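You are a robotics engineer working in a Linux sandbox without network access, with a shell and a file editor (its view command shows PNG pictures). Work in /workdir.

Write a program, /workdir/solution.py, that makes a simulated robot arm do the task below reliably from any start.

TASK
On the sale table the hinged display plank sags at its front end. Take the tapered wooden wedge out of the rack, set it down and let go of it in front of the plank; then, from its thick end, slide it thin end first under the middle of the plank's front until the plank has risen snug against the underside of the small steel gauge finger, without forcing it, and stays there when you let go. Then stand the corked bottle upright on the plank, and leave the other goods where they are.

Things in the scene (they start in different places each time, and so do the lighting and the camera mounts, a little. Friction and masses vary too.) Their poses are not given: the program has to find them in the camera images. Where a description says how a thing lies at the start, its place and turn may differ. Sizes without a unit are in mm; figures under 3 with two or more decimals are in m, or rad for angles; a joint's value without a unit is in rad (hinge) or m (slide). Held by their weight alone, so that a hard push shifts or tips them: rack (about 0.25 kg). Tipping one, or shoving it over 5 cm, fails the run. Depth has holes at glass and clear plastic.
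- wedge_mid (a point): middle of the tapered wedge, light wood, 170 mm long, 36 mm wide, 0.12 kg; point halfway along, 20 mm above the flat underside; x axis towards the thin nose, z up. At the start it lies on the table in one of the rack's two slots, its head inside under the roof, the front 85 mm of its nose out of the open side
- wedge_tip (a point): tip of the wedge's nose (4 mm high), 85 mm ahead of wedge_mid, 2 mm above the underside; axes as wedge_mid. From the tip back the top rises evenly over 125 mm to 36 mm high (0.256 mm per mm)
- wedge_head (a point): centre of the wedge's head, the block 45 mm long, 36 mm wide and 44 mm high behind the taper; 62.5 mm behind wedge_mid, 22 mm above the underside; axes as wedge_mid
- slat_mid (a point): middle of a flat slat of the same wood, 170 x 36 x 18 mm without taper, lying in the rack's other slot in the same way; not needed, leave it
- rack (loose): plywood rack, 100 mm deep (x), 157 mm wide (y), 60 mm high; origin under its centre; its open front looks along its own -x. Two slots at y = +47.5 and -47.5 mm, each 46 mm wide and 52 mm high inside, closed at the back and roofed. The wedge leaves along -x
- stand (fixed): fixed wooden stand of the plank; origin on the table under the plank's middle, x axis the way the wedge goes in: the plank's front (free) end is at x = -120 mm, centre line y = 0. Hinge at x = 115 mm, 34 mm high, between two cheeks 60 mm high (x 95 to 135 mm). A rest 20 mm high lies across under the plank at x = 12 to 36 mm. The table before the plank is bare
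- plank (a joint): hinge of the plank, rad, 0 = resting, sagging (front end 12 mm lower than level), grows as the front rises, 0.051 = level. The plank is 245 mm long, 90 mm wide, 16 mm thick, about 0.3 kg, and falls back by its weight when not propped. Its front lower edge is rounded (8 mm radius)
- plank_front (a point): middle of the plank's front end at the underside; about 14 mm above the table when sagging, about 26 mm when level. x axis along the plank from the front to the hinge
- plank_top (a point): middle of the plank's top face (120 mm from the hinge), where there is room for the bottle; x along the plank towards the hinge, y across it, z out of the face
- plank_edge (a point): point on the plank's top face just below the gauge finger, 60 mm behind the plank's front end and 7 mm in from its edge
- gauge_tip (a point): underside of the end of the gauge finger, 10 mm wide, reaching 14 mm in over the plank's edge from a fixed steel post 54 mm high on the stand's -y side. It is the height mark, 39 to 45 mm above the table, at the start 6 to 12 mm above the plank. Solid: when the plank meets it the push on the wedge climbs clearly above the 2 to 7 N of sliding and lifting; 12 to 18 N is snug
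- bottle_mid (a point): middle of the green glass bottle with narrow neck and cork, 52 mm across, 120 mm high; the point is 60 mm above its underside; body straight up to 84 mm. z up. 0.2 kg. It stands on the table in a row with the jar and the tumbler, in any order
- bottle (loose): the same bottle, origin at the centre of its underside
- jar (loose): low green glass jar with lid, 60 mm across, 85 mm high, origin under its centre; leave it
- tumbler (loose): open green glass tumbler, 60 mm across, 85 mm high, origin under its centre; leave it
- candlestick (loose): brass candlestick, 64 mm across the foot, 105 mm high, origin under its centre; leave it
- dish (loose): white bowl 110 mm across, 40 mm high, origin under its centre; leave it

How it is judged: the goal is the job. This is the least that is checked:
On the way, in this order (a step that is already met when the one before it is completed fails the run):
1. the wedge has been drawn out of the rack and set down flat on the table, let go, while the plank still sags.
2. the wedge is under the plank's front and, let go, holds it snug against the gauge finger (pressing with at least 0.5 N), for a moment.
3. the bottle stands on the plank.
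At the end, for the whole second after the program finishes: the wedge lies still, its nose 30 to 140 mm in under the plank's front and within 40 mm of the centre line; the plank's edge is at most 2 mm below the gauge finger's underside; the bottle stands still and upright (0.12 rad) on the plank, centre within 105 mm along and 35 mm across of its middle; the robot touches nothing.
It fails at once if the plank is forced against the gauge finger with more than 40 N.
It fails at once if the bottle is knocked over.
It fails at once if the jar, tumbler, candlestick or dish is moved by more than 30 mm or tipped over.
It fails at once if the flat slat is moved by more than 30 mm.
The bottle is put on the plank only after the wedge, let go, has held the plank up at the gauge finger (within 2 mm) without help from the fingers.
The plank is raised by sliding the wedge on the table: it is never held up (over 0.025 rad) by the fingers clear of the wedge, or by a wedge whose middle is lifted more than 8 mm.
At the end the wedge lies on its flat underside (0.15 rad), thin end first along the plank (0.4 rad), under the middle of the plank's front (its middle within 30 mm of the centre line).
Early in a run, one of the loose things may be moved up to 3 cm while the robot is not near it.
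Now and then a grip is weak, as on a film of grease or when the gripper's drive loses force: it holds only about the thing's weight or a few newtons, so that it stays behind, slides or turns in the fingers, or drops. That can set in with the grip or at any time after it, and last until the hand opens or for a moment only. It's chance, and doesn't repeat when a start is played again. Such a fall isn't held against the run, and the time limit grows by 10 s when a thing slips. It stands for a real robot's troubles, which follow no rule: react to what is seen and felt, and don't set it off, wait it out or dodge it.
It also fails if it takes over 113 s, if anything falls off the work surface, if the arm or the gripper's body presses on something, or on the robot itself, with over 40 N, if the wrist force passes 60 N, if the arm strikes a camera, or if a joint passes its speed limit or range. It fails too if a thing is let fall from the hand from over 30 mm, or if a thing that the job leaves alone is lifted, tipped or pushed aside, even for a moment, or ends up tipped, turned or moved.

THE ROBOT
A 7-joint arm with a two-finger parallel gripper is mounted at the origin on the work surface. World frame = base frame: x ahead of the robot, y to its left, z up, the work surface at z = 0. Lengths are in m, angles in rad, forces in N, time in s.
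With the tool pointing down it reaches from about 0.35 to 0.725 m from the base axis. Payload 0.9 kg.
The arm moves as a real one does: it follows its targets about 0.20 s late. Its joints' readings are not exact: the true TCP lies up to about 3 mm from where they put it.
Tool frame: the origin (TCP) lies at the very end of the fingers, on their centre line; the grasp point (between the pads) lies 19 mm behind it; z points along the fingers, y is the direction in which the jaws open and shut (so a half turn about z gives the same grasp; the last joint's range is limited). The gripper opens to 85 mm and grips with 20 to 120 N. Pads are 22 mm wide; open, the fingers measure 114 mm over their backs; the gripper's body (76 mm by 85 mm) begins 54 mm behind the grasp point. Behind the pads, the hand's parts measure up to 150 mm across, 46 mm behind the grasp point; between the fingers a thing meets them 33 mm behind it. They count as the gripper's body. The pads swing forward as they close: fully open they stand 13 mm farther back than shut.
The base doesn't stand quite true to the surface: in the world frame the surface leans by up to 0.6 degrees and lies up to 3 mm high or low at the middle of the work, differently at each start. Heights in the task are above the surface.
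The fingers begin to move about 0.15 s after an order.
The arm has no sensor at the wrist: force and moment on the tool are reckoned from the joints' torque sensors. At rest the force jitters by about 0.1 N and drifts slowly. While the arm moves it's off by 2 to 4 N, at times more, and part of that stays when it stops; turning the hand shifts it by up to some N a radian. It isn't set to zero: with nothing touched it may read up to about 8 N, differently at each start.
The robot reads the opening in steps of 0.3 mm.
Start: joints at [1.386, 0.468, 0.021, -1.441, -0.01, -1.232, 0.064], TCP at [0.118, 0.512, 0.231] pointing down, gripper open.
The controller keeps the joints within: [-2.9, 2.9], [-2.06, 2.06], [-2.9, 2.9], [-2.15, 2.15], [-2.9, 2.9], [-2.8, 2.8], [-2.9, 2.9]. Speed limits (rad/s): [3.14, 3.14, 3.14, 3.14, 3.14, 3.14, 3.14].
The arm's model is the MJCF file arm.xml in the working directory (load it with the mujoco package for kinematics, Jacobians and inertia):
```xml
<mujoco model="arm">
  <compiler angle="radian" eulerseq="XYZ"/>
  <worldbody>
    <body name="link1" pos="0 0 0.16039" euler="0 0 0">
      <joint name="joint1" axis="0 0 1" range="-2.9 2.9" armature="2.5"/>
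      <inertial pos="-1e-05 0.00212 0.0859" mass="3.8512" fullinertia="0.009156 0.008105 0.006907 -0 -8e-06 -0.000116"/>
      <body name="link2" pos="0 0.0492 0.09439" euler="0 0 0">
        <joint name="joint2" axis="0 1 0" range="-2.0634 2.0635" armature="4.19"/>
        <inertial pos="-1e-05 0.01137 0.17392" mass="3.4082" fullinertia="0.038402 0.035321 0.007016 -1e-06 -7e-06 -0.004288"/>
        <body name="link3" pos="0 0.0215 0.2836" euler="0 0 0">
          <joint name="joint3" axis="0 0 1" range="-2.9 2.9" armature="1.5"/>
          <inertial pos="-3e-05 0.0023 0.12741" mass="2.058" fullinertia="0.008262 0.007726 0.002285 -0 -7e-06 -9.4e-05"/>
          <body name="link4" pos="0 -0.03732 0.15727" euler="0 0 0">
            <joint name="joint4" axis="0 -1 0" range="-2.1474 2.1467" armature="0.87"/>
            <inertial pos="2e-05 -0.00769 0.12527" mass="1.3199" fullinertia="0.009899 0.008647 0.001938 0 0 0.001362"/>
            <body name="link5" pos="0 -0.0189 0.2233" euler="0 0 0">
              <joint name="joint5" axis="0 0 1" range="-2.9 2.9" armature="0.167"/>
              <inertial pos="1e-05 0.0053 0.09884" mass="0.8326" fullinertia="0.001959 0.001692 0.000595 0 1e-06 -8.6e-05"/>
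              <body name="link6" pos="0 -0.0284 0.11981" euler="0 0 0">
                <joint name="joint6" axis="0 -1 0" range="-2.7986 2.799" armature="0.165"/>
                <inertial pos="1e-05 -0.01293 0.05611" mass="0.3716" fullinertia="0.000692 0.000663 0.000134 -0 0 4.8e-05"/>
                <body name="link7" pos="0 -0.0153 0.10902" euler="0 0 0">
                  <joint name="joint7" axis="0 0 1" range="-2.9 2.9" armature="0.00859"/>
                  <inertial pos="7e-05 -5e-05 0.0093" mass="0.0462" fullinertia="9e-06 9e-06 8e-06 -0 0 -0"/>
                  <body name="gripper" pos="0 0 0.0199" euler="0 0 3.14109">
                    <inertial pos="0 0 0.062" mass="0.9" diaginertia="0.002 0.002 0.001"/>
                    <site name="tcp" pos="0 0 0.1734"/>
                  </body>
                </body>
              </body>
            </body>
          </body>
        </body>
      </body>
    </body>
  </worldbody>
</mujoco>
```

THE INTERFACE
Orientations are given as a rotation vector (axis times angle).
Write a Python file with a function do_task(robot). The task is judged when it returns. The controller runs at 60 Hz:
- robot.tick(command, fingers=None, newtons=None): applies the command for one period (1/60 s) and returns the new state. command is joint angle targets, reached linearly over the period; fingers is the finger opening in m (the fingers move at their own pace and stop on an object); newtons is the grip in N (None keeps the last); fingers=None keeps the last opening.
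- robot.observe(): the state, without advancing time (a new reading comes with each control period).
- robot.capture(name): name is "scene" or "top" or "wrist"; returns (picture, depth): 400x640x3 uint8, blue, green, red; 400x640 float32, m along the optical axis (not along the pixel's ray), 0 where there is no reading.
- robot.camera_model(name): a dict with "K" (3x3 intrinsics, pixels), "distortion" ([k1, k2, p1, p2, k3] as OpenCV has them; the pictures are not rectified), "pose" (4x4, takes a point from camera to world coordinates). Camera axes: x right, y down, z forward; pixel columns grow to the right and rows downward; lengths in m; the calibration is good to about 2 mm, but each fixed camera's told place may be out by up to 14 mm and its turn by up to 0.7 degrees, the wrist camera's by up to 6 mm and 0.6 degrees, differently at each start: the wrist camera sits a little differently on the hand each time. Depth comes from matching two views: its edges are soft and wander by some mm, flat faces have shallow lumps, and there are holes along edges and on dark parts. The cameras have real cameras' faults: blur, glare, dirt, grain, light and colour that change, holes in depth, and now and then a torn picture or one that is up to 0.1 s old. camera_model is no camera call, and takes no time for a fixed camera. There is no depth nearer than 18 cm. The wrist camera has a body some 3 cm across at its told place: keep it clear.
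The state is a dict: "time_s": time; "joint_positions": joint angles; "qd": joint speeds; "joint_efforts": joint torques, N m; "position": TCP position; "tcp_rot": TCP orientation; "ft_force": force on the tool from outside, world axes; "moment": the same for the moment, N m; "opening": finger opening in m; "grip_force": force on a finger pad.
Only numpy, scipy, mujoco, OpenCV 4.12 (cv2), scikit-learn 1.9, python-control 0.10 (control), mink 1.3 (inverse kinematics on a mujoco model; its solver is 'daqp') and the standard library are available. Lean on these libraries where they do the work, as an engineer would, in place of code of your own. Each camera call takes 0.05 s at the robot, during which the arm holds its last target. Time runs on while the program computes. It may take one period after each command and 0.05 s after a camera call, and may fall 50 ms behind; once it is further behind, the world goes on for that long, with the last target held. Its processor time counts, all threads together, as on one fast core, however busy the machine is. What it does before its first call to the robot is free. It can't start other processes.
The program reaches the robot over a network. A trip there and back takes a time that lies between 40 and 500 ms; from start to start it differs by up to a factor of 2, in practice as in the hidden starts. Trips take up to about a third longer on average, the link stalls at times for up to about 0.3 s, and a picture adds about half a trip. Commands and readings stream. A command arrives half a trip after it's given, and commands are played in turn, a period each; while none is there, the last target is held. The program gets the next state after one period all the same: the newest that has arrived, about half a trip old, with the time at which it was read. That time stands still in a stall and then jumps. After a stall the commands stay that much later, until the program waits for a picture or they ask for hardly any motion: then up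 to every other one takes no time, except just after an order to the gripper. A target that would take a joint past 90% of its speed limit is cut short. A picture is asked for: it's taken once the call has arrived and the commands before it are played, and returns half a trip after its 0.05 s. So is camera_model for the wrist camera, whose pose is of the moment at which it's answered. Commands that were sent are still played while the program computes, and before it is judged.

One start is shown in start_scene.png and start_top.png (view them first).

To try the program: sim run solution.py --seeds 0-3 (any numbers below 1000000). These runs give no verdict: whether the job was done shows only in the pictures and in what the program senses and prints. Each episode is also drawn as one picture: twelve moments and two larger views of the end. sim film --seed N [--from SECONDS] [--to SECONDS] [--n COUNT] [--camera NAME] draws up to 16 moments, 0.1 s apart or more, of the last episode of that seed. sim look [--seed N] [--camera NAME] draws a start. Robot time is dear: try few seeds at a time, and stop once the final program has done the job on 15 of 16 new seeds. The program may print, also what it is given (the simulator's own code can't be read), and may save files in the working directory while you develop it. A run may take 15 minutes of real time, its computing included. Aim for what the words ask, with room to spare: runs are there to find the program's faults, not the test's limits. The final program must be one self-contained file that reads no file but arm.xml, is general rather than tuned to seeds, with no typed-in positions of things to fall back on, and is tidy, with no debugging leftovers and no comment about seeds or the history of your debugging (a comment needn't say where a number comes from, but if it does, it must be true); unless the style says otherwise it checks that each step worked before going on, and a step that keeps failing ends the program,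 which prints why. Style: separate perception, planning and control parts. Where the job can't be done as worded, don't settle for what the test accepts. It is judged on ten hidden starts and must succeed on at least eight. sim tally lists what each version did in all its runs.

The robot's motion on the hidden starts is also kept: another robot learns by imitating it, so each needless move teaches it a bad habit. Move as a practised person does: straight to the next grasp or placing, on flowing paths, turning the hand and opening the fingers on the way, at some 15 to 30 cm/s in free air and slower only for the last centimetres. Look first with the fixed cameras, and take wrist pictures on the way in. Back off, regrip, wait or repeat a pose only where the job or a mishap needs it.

```bash
cd /workdir; ls -la; cat arm.xml | head -5; sim --help; nproc; python -V
```

View /workdir/start_scene.png

View /workdir/start_top.png

```text
total 644
drwxr-xr-x  3 agent agent   4096 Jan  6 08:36 .
drwxr-xr-x 23 root  root    4096 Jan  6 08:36 ..
-rw-r--r--  1 agent agent   2388 Jan  1  1970 arm.xml
drwxr-xr-x  2 agent agent   4096 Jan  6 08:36 pics
-rw-r--r--  1 agent agent 387194 Jan  1  1970 start_scene.png
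-rw-r--r--  1 agent agent 253925 Jan  1  1970 start_top.png
<mujoco model="arm">
  <compiler angle="radian" eulerseq="XYZ"/>
  <worldbody>
    <body name="link1" pos="0 0 0.16039" euler="0 0 0">
      <joint name="joint1" axis="0 0 1" range="-2.9 2.9" armature="2.5"/>
usage: sim [-h] {run,look,film,tally} ...

positional arguments:
  {run,look,film,tally}

options:
  -h, --help            show this help message and exit
4
Python 3.13.15
```

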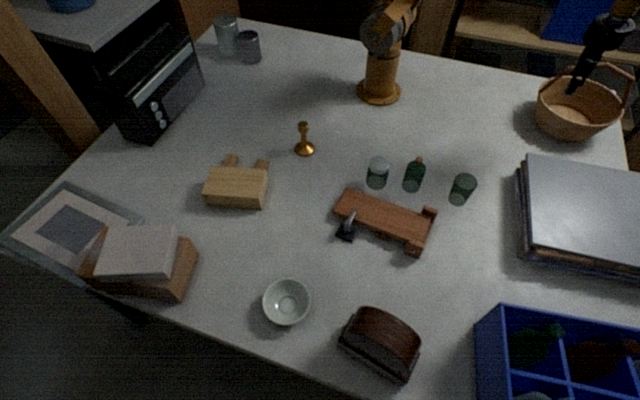

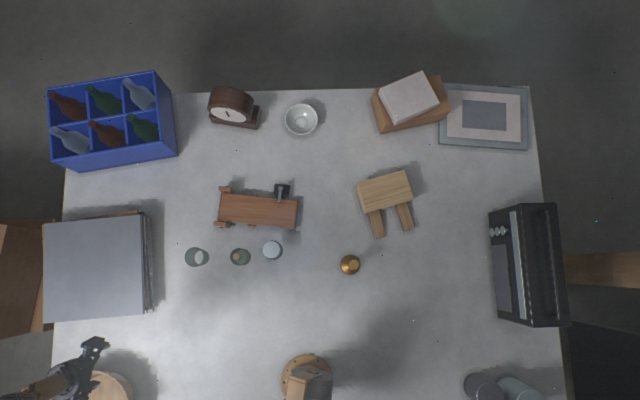

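```bash
cd /workdir; for c in run look film tally; do sim $c --help; done; ls pics; for s in 1 2 3 4 5 6; do sim look --seed $s --camera top; done; sim look --seed 1 --camera wrist; ls pics
```

```text
usage: sim run [-h] [--seeds SEEDS] [--film] program

positional arguments:
  program

options:
  -h, --help     show this help message and exit
  --seeds SEEDS
  --film
usage: sim look [-h] [--seed SEED] [--camera CAMERA]

options:
  -h, --help       show this help message and exit
  --seed SEED
  --camera CAMERA
usage: sim film [-h] [--seed SEED] [--from START] [--to STOP] [--n N]
                [--camera CAMERA]

options:
  -h, --help       show this help message and exit
  --seed SEED
  --from START
  --to STOP
  --n N
  --camera CAMERA
usage: sim tally [-h] [program]

positional arguments:
  program

options:
  -h, --help  show this help message and exit
picture: /workdir/pics/look_1.png
picture: /workdir/pics/look_2.png
picture: /workdir/pics/look_3.png
picture: /workdir/pics/look_4.png
picture: /workdir/pics/look_5.png
picture: /workdir/pics/look_6.png
picture: /workdir/pics/look_7.png
look_1.png
look_2.png
look_3.png
look_4.png
look_5.png
look_6.png
look_7.png
```

```bash
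cd /workdir; python -c "
import cv2,numpy as np
im=[cv2.imread(f'pics/look_{i}.png') for i in range(1,8)]
print([i.shape for i in im])
cv2.imwrite('m.png',np.vstack([np.hstack(im[0:2]),np.hstack(im[2:4]),np.hstack(im[4:6])]))"
```

View /workdir/m.png

View /workdir/pics/look_7.png

```text
[(400, 640, 3), (400, 640, 3), (400, 640, 3), (400, 640, 3), (400, 640, 3), (400, 640, 3), (400, 640, 3)]
```

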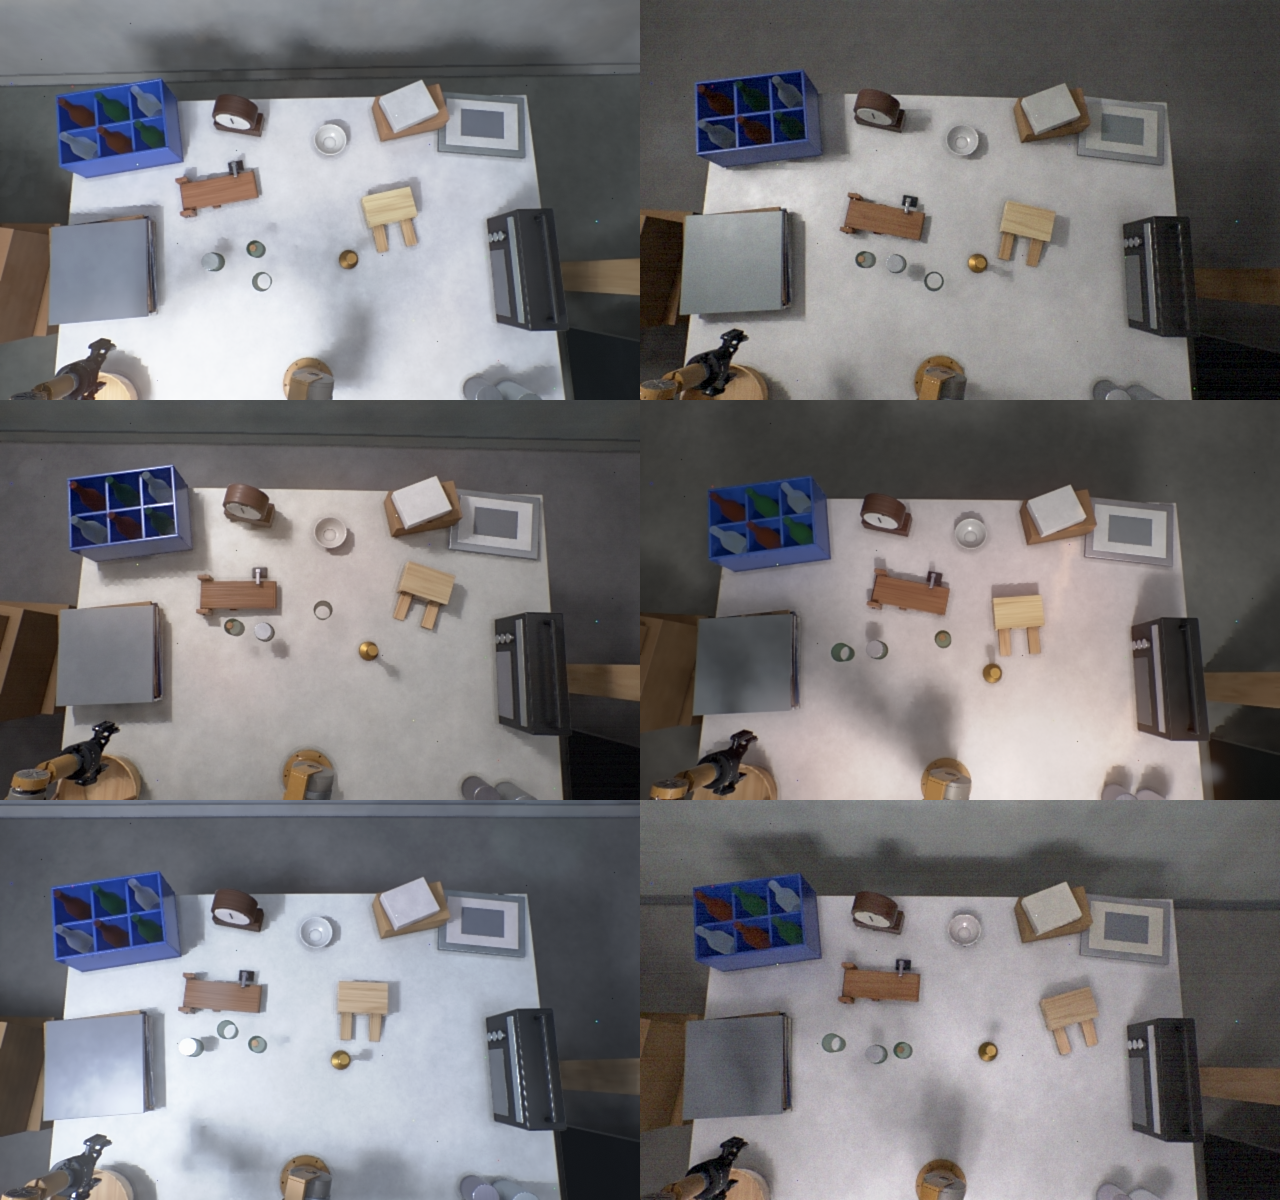

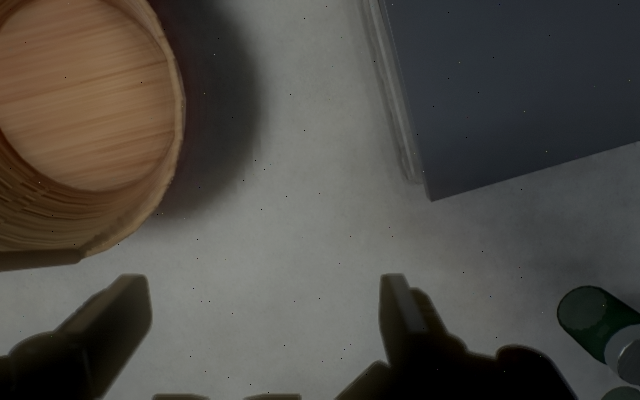

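```bash
cd /workdir; mkdir -p data; cat > grab.py <<'E'
import pickle,time,os,numpy as np
def do_task(robot):
    d={'s':robot.observe()}
    print(d['s'])
    for n in ['top','scene','top','scene','wrist']:
        t=robot.observe()['time_s']
        d.setdefault(n,[]).append(robot.capture(n)); 
        print(n,robot.observe()['time_s']-t)
        d[n+'_m']=robot.camera_model(n)
    for n in ['top','scene','wrist']: print(n,d[n+'_m'])
    k=len([f for f in os.listdir('data') if f.startswith('g')])
    pickle.dump(d,open(f'data/g{int(d["top_m"]["pose"][0,3]*1e6)}.pkl','wb'))
    print(int(d["top_m"]["pose"][0,3]*1e6), os.getcwd())
E
time sim run grab.py --seeds 0-3; ls data pics
```

```text
seed 0: ran (2.93 s)
  peaks (forces smoothed over 0.04 s; joint_speed as a share of its limit): {'wrist_N': 0.06, 'joint_speed': 0.0}
  printed:
    {'time_s': 0.0, 'joint_positions': array([ 1.38638994,  0.46903978,  0.02057837, -1.44211059, -0.00968687,
           -1.23202578,  0.06442021]), 'qd': array([-0.00393185, -0.00160704, -0.00313378,  0.00052879,  0.00173486,
            0.00469216,  0.00062769]), 'joint_efforts': array([  0.8127079 , -28.7245029 ,  -0.31859584,   8.24198994,
            -0.0646526 ,  -0.43645675,  -0.07710048]), 'position': array([0.11789335, 0.51122664, 0.23068253]), 'tcp_rot': array([ 2.45780001e+00,  1.95534092e+00, -1.90512306e-03]), 'ft_force': array([ 1.75286743,  1.27448044, -2.00114292]), 'moment': array([ 0.16847958, -0.38452486, -0.09774843]), 'grip_force': 0.0, 'opening': 0.085514}
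    top 0.2
    scene 0.30829999999999996
    top 0.3167
    scene 0.3083
    wrist 0.26669999999999994
    top {'K': array([[393.66,   0.  , 311.07],
           [  0.  , 392.64, 201.75],
           [  0.  ,   0.  ,   1.  ]]), 'distortion': array([-0.05142,  0.05377, -0.00019,  0.00067, -0.01749]), 'pose': array([[-0.01299177, -0.9853728 ,  0.16991659,  0.35948409],
           [-0.9999047 ,  0.01359637,  0.00239505, -0.03109659],
           [-0.00467027, -0.16986929, -0.98545554,  1.28075598],
           [ 0.        ,  0.        ,  0.        ,  1.        ]])}
    scene {'K': array([[363.35555556,   0.        , 319.5       ],
           [  0.        , 363.35555556, 199.5       ],
           [  0.        ,   0.        ,   1.        ]]), 'distortion': array([-0.05,  0.06,  0.  ,  0.  ,  0.  ]), 'pose': array([[-0.37180671,  0.75932041, -0.53403398,  1.0632494 ],
           [ 0.9281343 ,  0.31526284, -0.19792944,  0.17997359],
           [ 0.0180692 , -0.56924675, -0.82196815,  0.86207331],
           [ 0.        ,  0.        ,  0.        ,  1.        ]])}
    wrist {'K': array([[392.94,   0.  , 317.83],
           [  0.  , 392.35, 203.05],
           [  0.  ,   0.  ,   1.  ]]), 'distortion': array([-0.05118,  0.06242,  0.00037,  0.00159, -0.02186]), 'pose': array([[ 9.74248654e-01, -2.16206079e-01, -6.39882083e-02,
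             1.49769406e-01],
           [-2.25475479e-01, -9.34953378e-01, -2.73903249e-01,
             5.77632034e-01],
           [-6.06443942e-04,  2.81277644e-01, -9.59626239e-01,
             3.74947240e-01],
           [ 0.00000000e+00,  0.00000000e+00,  0.00000000e+00,
             1.00000000e+00]])}
    359484 /workdir
seed 1: ran (3.72 s)
  peaks (forces smoothed over 0.04 s; joint_speed as a share of its limit): {'wrist_N': 0.06, 'joint_speed': 0.0}
  printed:
    {'time_s': 0.0, 'joint_positions': array([ 1.3864096 ,  0.46904643,  0.02056342, -1.44212637, -0.00967986,
           -1.23199487,  0.06439436]), 'qd': array([-0.00321012, -0.00017466,  0.00422777,  0.00270994,  0.00239165,
            0.00359481,  0.00192058]), 'joint_efforts': array([ 2.31186232e-03, -2.74451097e+01, -6.65076175e-01,  9.22325855e+00,
           -5.82577018e-01,  4.80098634e-01, -6.56695989e-02]), 'position': array([0.11788846, 0.51122924, 0.23067427]), 'tcp_rot': array([ 2.45777512e+00,  1.95538129e+00, -1.89549707e-03]), 'ft_force': array([-0.38887519, -2.70837118, -0.55631443]), 'moment': array([-0.1064067 ,  0.02609224, -0.08149467]), 'grip_force': 0.0, 'opening': 0.085514}
    top 0.2917
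    scene 0.44159999999999994
    top 0.42500000000000016
    scene 0.47499999999999987
    wrist 0.3750000000000002
    top {'K': array([[393.66,   0.  , 311.07],
           [  0.  , 392.64, 201.75],
           [  0.  ,   0.  ,   1.  ]]), 'distortion': array([-0.05142,  0.05377, -0.00019,  0.00067, -0.01749]), 'pose': array([[-0.01967519, -0.98518406,  0.17036797,  0.34257761],
           [-0.99976418,  0.02095309,  0.00570591, -0.00966639],
           [-0.0091911 , -0.17021553, -0.98536399,  1.29451062],
           [ 0.        ,  0.        ,  0.        ,  1.        ]])}
    scene {'K': array([[363.35555556,   0.        , 319.5       ],
           [  0.        , 363.35555556, 199.5       ],
           [  0.        ,   0.        ,   1.        ]]), 'distortion': array([-0.05,  0.06,  0.  ,  0.  ,  0.  ]), 'pose': array([[-0.3241483 ,  0.76618965, -0.55487053,  1.07605269],
           [ 0.945941  ,  0.26940627, -0.18059867,  0.16613462],
           [ 0.01111277, -0.58341553, -0.81209779,  0.80784456],
           [ 0.        ,  0.        ,  0.        ,  1.        ]])}
    wrist {'K': array([[392.94,   0.  , 317.83],
           [  0.  , 392.35, 203.05],
           [  0.  ,   0.  ,   1.  ]]), 'distortion': array([-0.05118,  0.06242,  0.00037,  0.00159, -0.02186]), 'pose': array([[ 9.74250610e-01, -2.16196468e-01, -6.39909047e-02,
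             1.49771338e-01],
           [-2.25467017e-01, -9.34954174e-01, -2.73907498e-01,
             5.77629528e-01],
           [-6.10729870e-04,  2.81282385e-01, -9.59624847e-01,
             3.74945957e-01],
           [ 0.00000000e+00,  0.00000000e+00,  0.00000000e+00,
             1.00000000e+00]])}
    342577 /workdir
seed 2: ran (3.18 s)
  peaks (forces smoothed over 0.04 s; joint_speed as a share of its limit): {'wrist_N': 0.1, 'joint_speed': 0.0}
  printed:
    {'time_s': 0.0, 'joint_positions': array([ 1.38641809,  0.46905701,  0.02056839, -1.44202038, -0.00969767,
           -1.23197992,  0.0644032 ]), 'qd': array([ 2.42505410e-03,  1.03248901e-03,  2.10572069e-03,  1.71628468e-03,
            2.36716157e-03,  1.67742947e-03, -1.66769114e-05]), 'joint_efforts': array([-9.75756479e-02, -2.88428044e+01, -1.20252475e+00,  1.11600729e+01,
           -7.26770987e-01, -5.02730236e-02,  7.58924694e-03]), 'position': array([0.11789521, 0.5112782 , 0.23070349]), 'tcp_rot': array([ 2.45781584e+00,  1.95543181e+00, -1.75154805e-03]), 'ft_force': array([-0.14978322,  0.19575911, -2.11475306]), 'moment': array([0.04472507, 0.15114205, 0.00840205]), 'grip_force': 0.0, 'opening': 0.085514}
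    top 0.275
    scene 0.33329999999999993
    top 0.32500000000000007
    scene 0.3333999999999999
    wrist 0.33330000000000015
    top {'K': array([[393.66,   0.  , 311.07],
           [  0.  , 392.64, 201.75],
           [  0.  ,   0.  ,   1.  ]]), 'distortion': array([-0.05142,  0.05377, -0.00019,  0.00067, -0.01749]), 'pose': array([[ 0.01307311, -0.98365648,  0.1795801 ,  0.3480069 ],
           [-0.99977235, -0.01588737, -0.01424204, -0.00631135],
           [ 0.01686233, -0.17935304, -0.98364025,  1.30620065],
           [ 0.        ,  0.        ,  0.        ,  1.        ]])}
    scene {'K': array([[363.35555556,   0.        , 319.5       ],
           [  0.        , 363.35555556, 199.5       ],
           [  0.        ,   0.        ,   1.        ]]), 'distortion': array([-0.05,  0.06,  0.  ,  0.  ,  0.  ]), 'pose': array([[-3.77229892e-01,  7.57366776e-01, -5.33003917e-01,
             1.07836446e+00],
           [ 9.26119050e-01,  3.07837225e-01, -2.18036115e-01,
             1.91563347e-01],
           [-1.05486287e-03, -5.75874822e-01, -8.17537202e-01,
             8.37998196e-01],
           [ 0.00000000e+00,  0.00000000e+00,  0.00000000e+00,
             1.00000000e+00]])}
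    wrist {'K': array([[392.94,   0.  , 317.83],
           [  0.  , 392.35, 203.05],
           [  0.  ,   0.  ,   1.  ]]), 'distortion': array([-0.05118,  0.06242,  0.00037,  0.00159, -0.02186]), 'pose': array([[ 9.74246637e-01, -2.16249448e-01, -6.38722707e-02,
             1.49822165e-01],
           [-2.25484072e-01, -9.35156900e-01, -2.73200487e-01,
             5.77831701e-01],
           [-6.51140168e-04,  2.80566835e-01, -9.59834271e-01,
             3.75236677e-01],
           [ 0.00000000e+00,  0.00000000e+00,  0.00000000e+00,
             1.00000000e+00]])}
    348006 /workdir
seed 3: ran (2.67 s)
  peaks (forces smoothed over 0.04 s; joint_speed as a share of its limit): {'wrist_N': 0.07, 'joint_speed': 0.0}
  printed:
    {'time_s': 0.0, 'joint_positions': array([ 1.38639863,  0.46905227,  0.0205499 , -1.44200936, -0.00966941,
           -1.23199794,  0.06440727]), 'qd': array([ 0.0004307 ,  0.00171577, -0.00074098,  0.00369124,  0.0001196 ,
           -0.00349736, -0.00015265]), 'joint_efforts': array([ 6.56977310e-01, -2.66016982e+01, -4.63987561e-01,  9.41764608e+00,
           -1.91016306e-01, -2.94197477e-01, -3.76281960e-04]), 'position': array([0.11790548, 0.51127293, 0.23070916]), 'tcp_rot': array([ 2.45787352e+00,  1.95537828e+00, -1.77356478e-03]), 'ft_force': array([1.0555905 , 0.98493753, 2.0306704 ]), 'moment': array([ 0.13700251, -0.10587103, -0.02639528]), 'grip_force': 0.0, 'opening': 0.085514}
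    top 0.1833
    scene 0.2417
    top 0.2667
    scene 0.23330000000000006
    wrist 0.22499999999999987
    top {'K': array([[393.66,   0.  , 311.07],
           [  0.  , 392.64, 201.75],
           [  0.  ,   0.  ,   1.  ]]), 'distortion': array([-0.05142,  0.05377, -0.00019,  0.00067, -0.01749]), 'pose': array([[ 0.02351243, -0.98747117,  0.15603796,  0.34946019],
           [-0.99971539, -0.02259384,  0.00765822, -0.01730024],
           [-0.00403677, -0.15617362, -0.98772137,  1.30193562],
           [ 0.        ,  0.        ,  0.        ,  1.        ]])}
    scene {'K': array([[363.35555556,   0.        , 319.5       ],
           [  0.        , 363.35555556, 199.5       ],
           [  0.        ,   0.        ,   1.        ]]), 'distortion': array([-0.05,  0.06,  0.  ,  0.  ,  0.  ]), 'pose': array([[-0.36388603,  0.76895877, -0.52563235,  1.07333299],
           [ 0.93140059,  0.29497924, -0.21326083,  0.18132067],
           [-0.00893815, -0.56717692, -0.82354748,  0.84145878],
           [ 0.        ,  0.        ,  0.        ,  1.        ]])}
    wrist {'K': array([[392.94,   0.  , 317.83],
           [  0.  , 392.35, 203.05],
           [  0.  ,   0.  ,   1.  ]]), 'distortion': array([-0.05118,  0.06242,  0.00037,  0.00159, -0.02186]), 'pose': array([[ 9.74244306e-01, -2.16260793e-01, -6.38694141e-02,
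             1.49817586e-01],
           [-2.25494159e-01, -9.35155010e-01, -2.73198631e-01,
             5.77827355e-01],
           [-6.45649972e-04,  2.80564390e-01, -9.59834989e-01,
             3.75241280e-01],
           [ 0.00000000e+00,  0.00000000e+00,  0.00000000e+00,
             1.00000000e+00]])}
    349460 /workdir
4 run
data:
g342577.pkl
g348006.pkl
g349460.pkl
g359484.pkl

pics:
look_1.png
look_2.png
look_3.png
look_4.png
look_5.png
look_6.png
look_7.png

real	0m6.412s
user	0m0.027s
sys	0m0.008s
```

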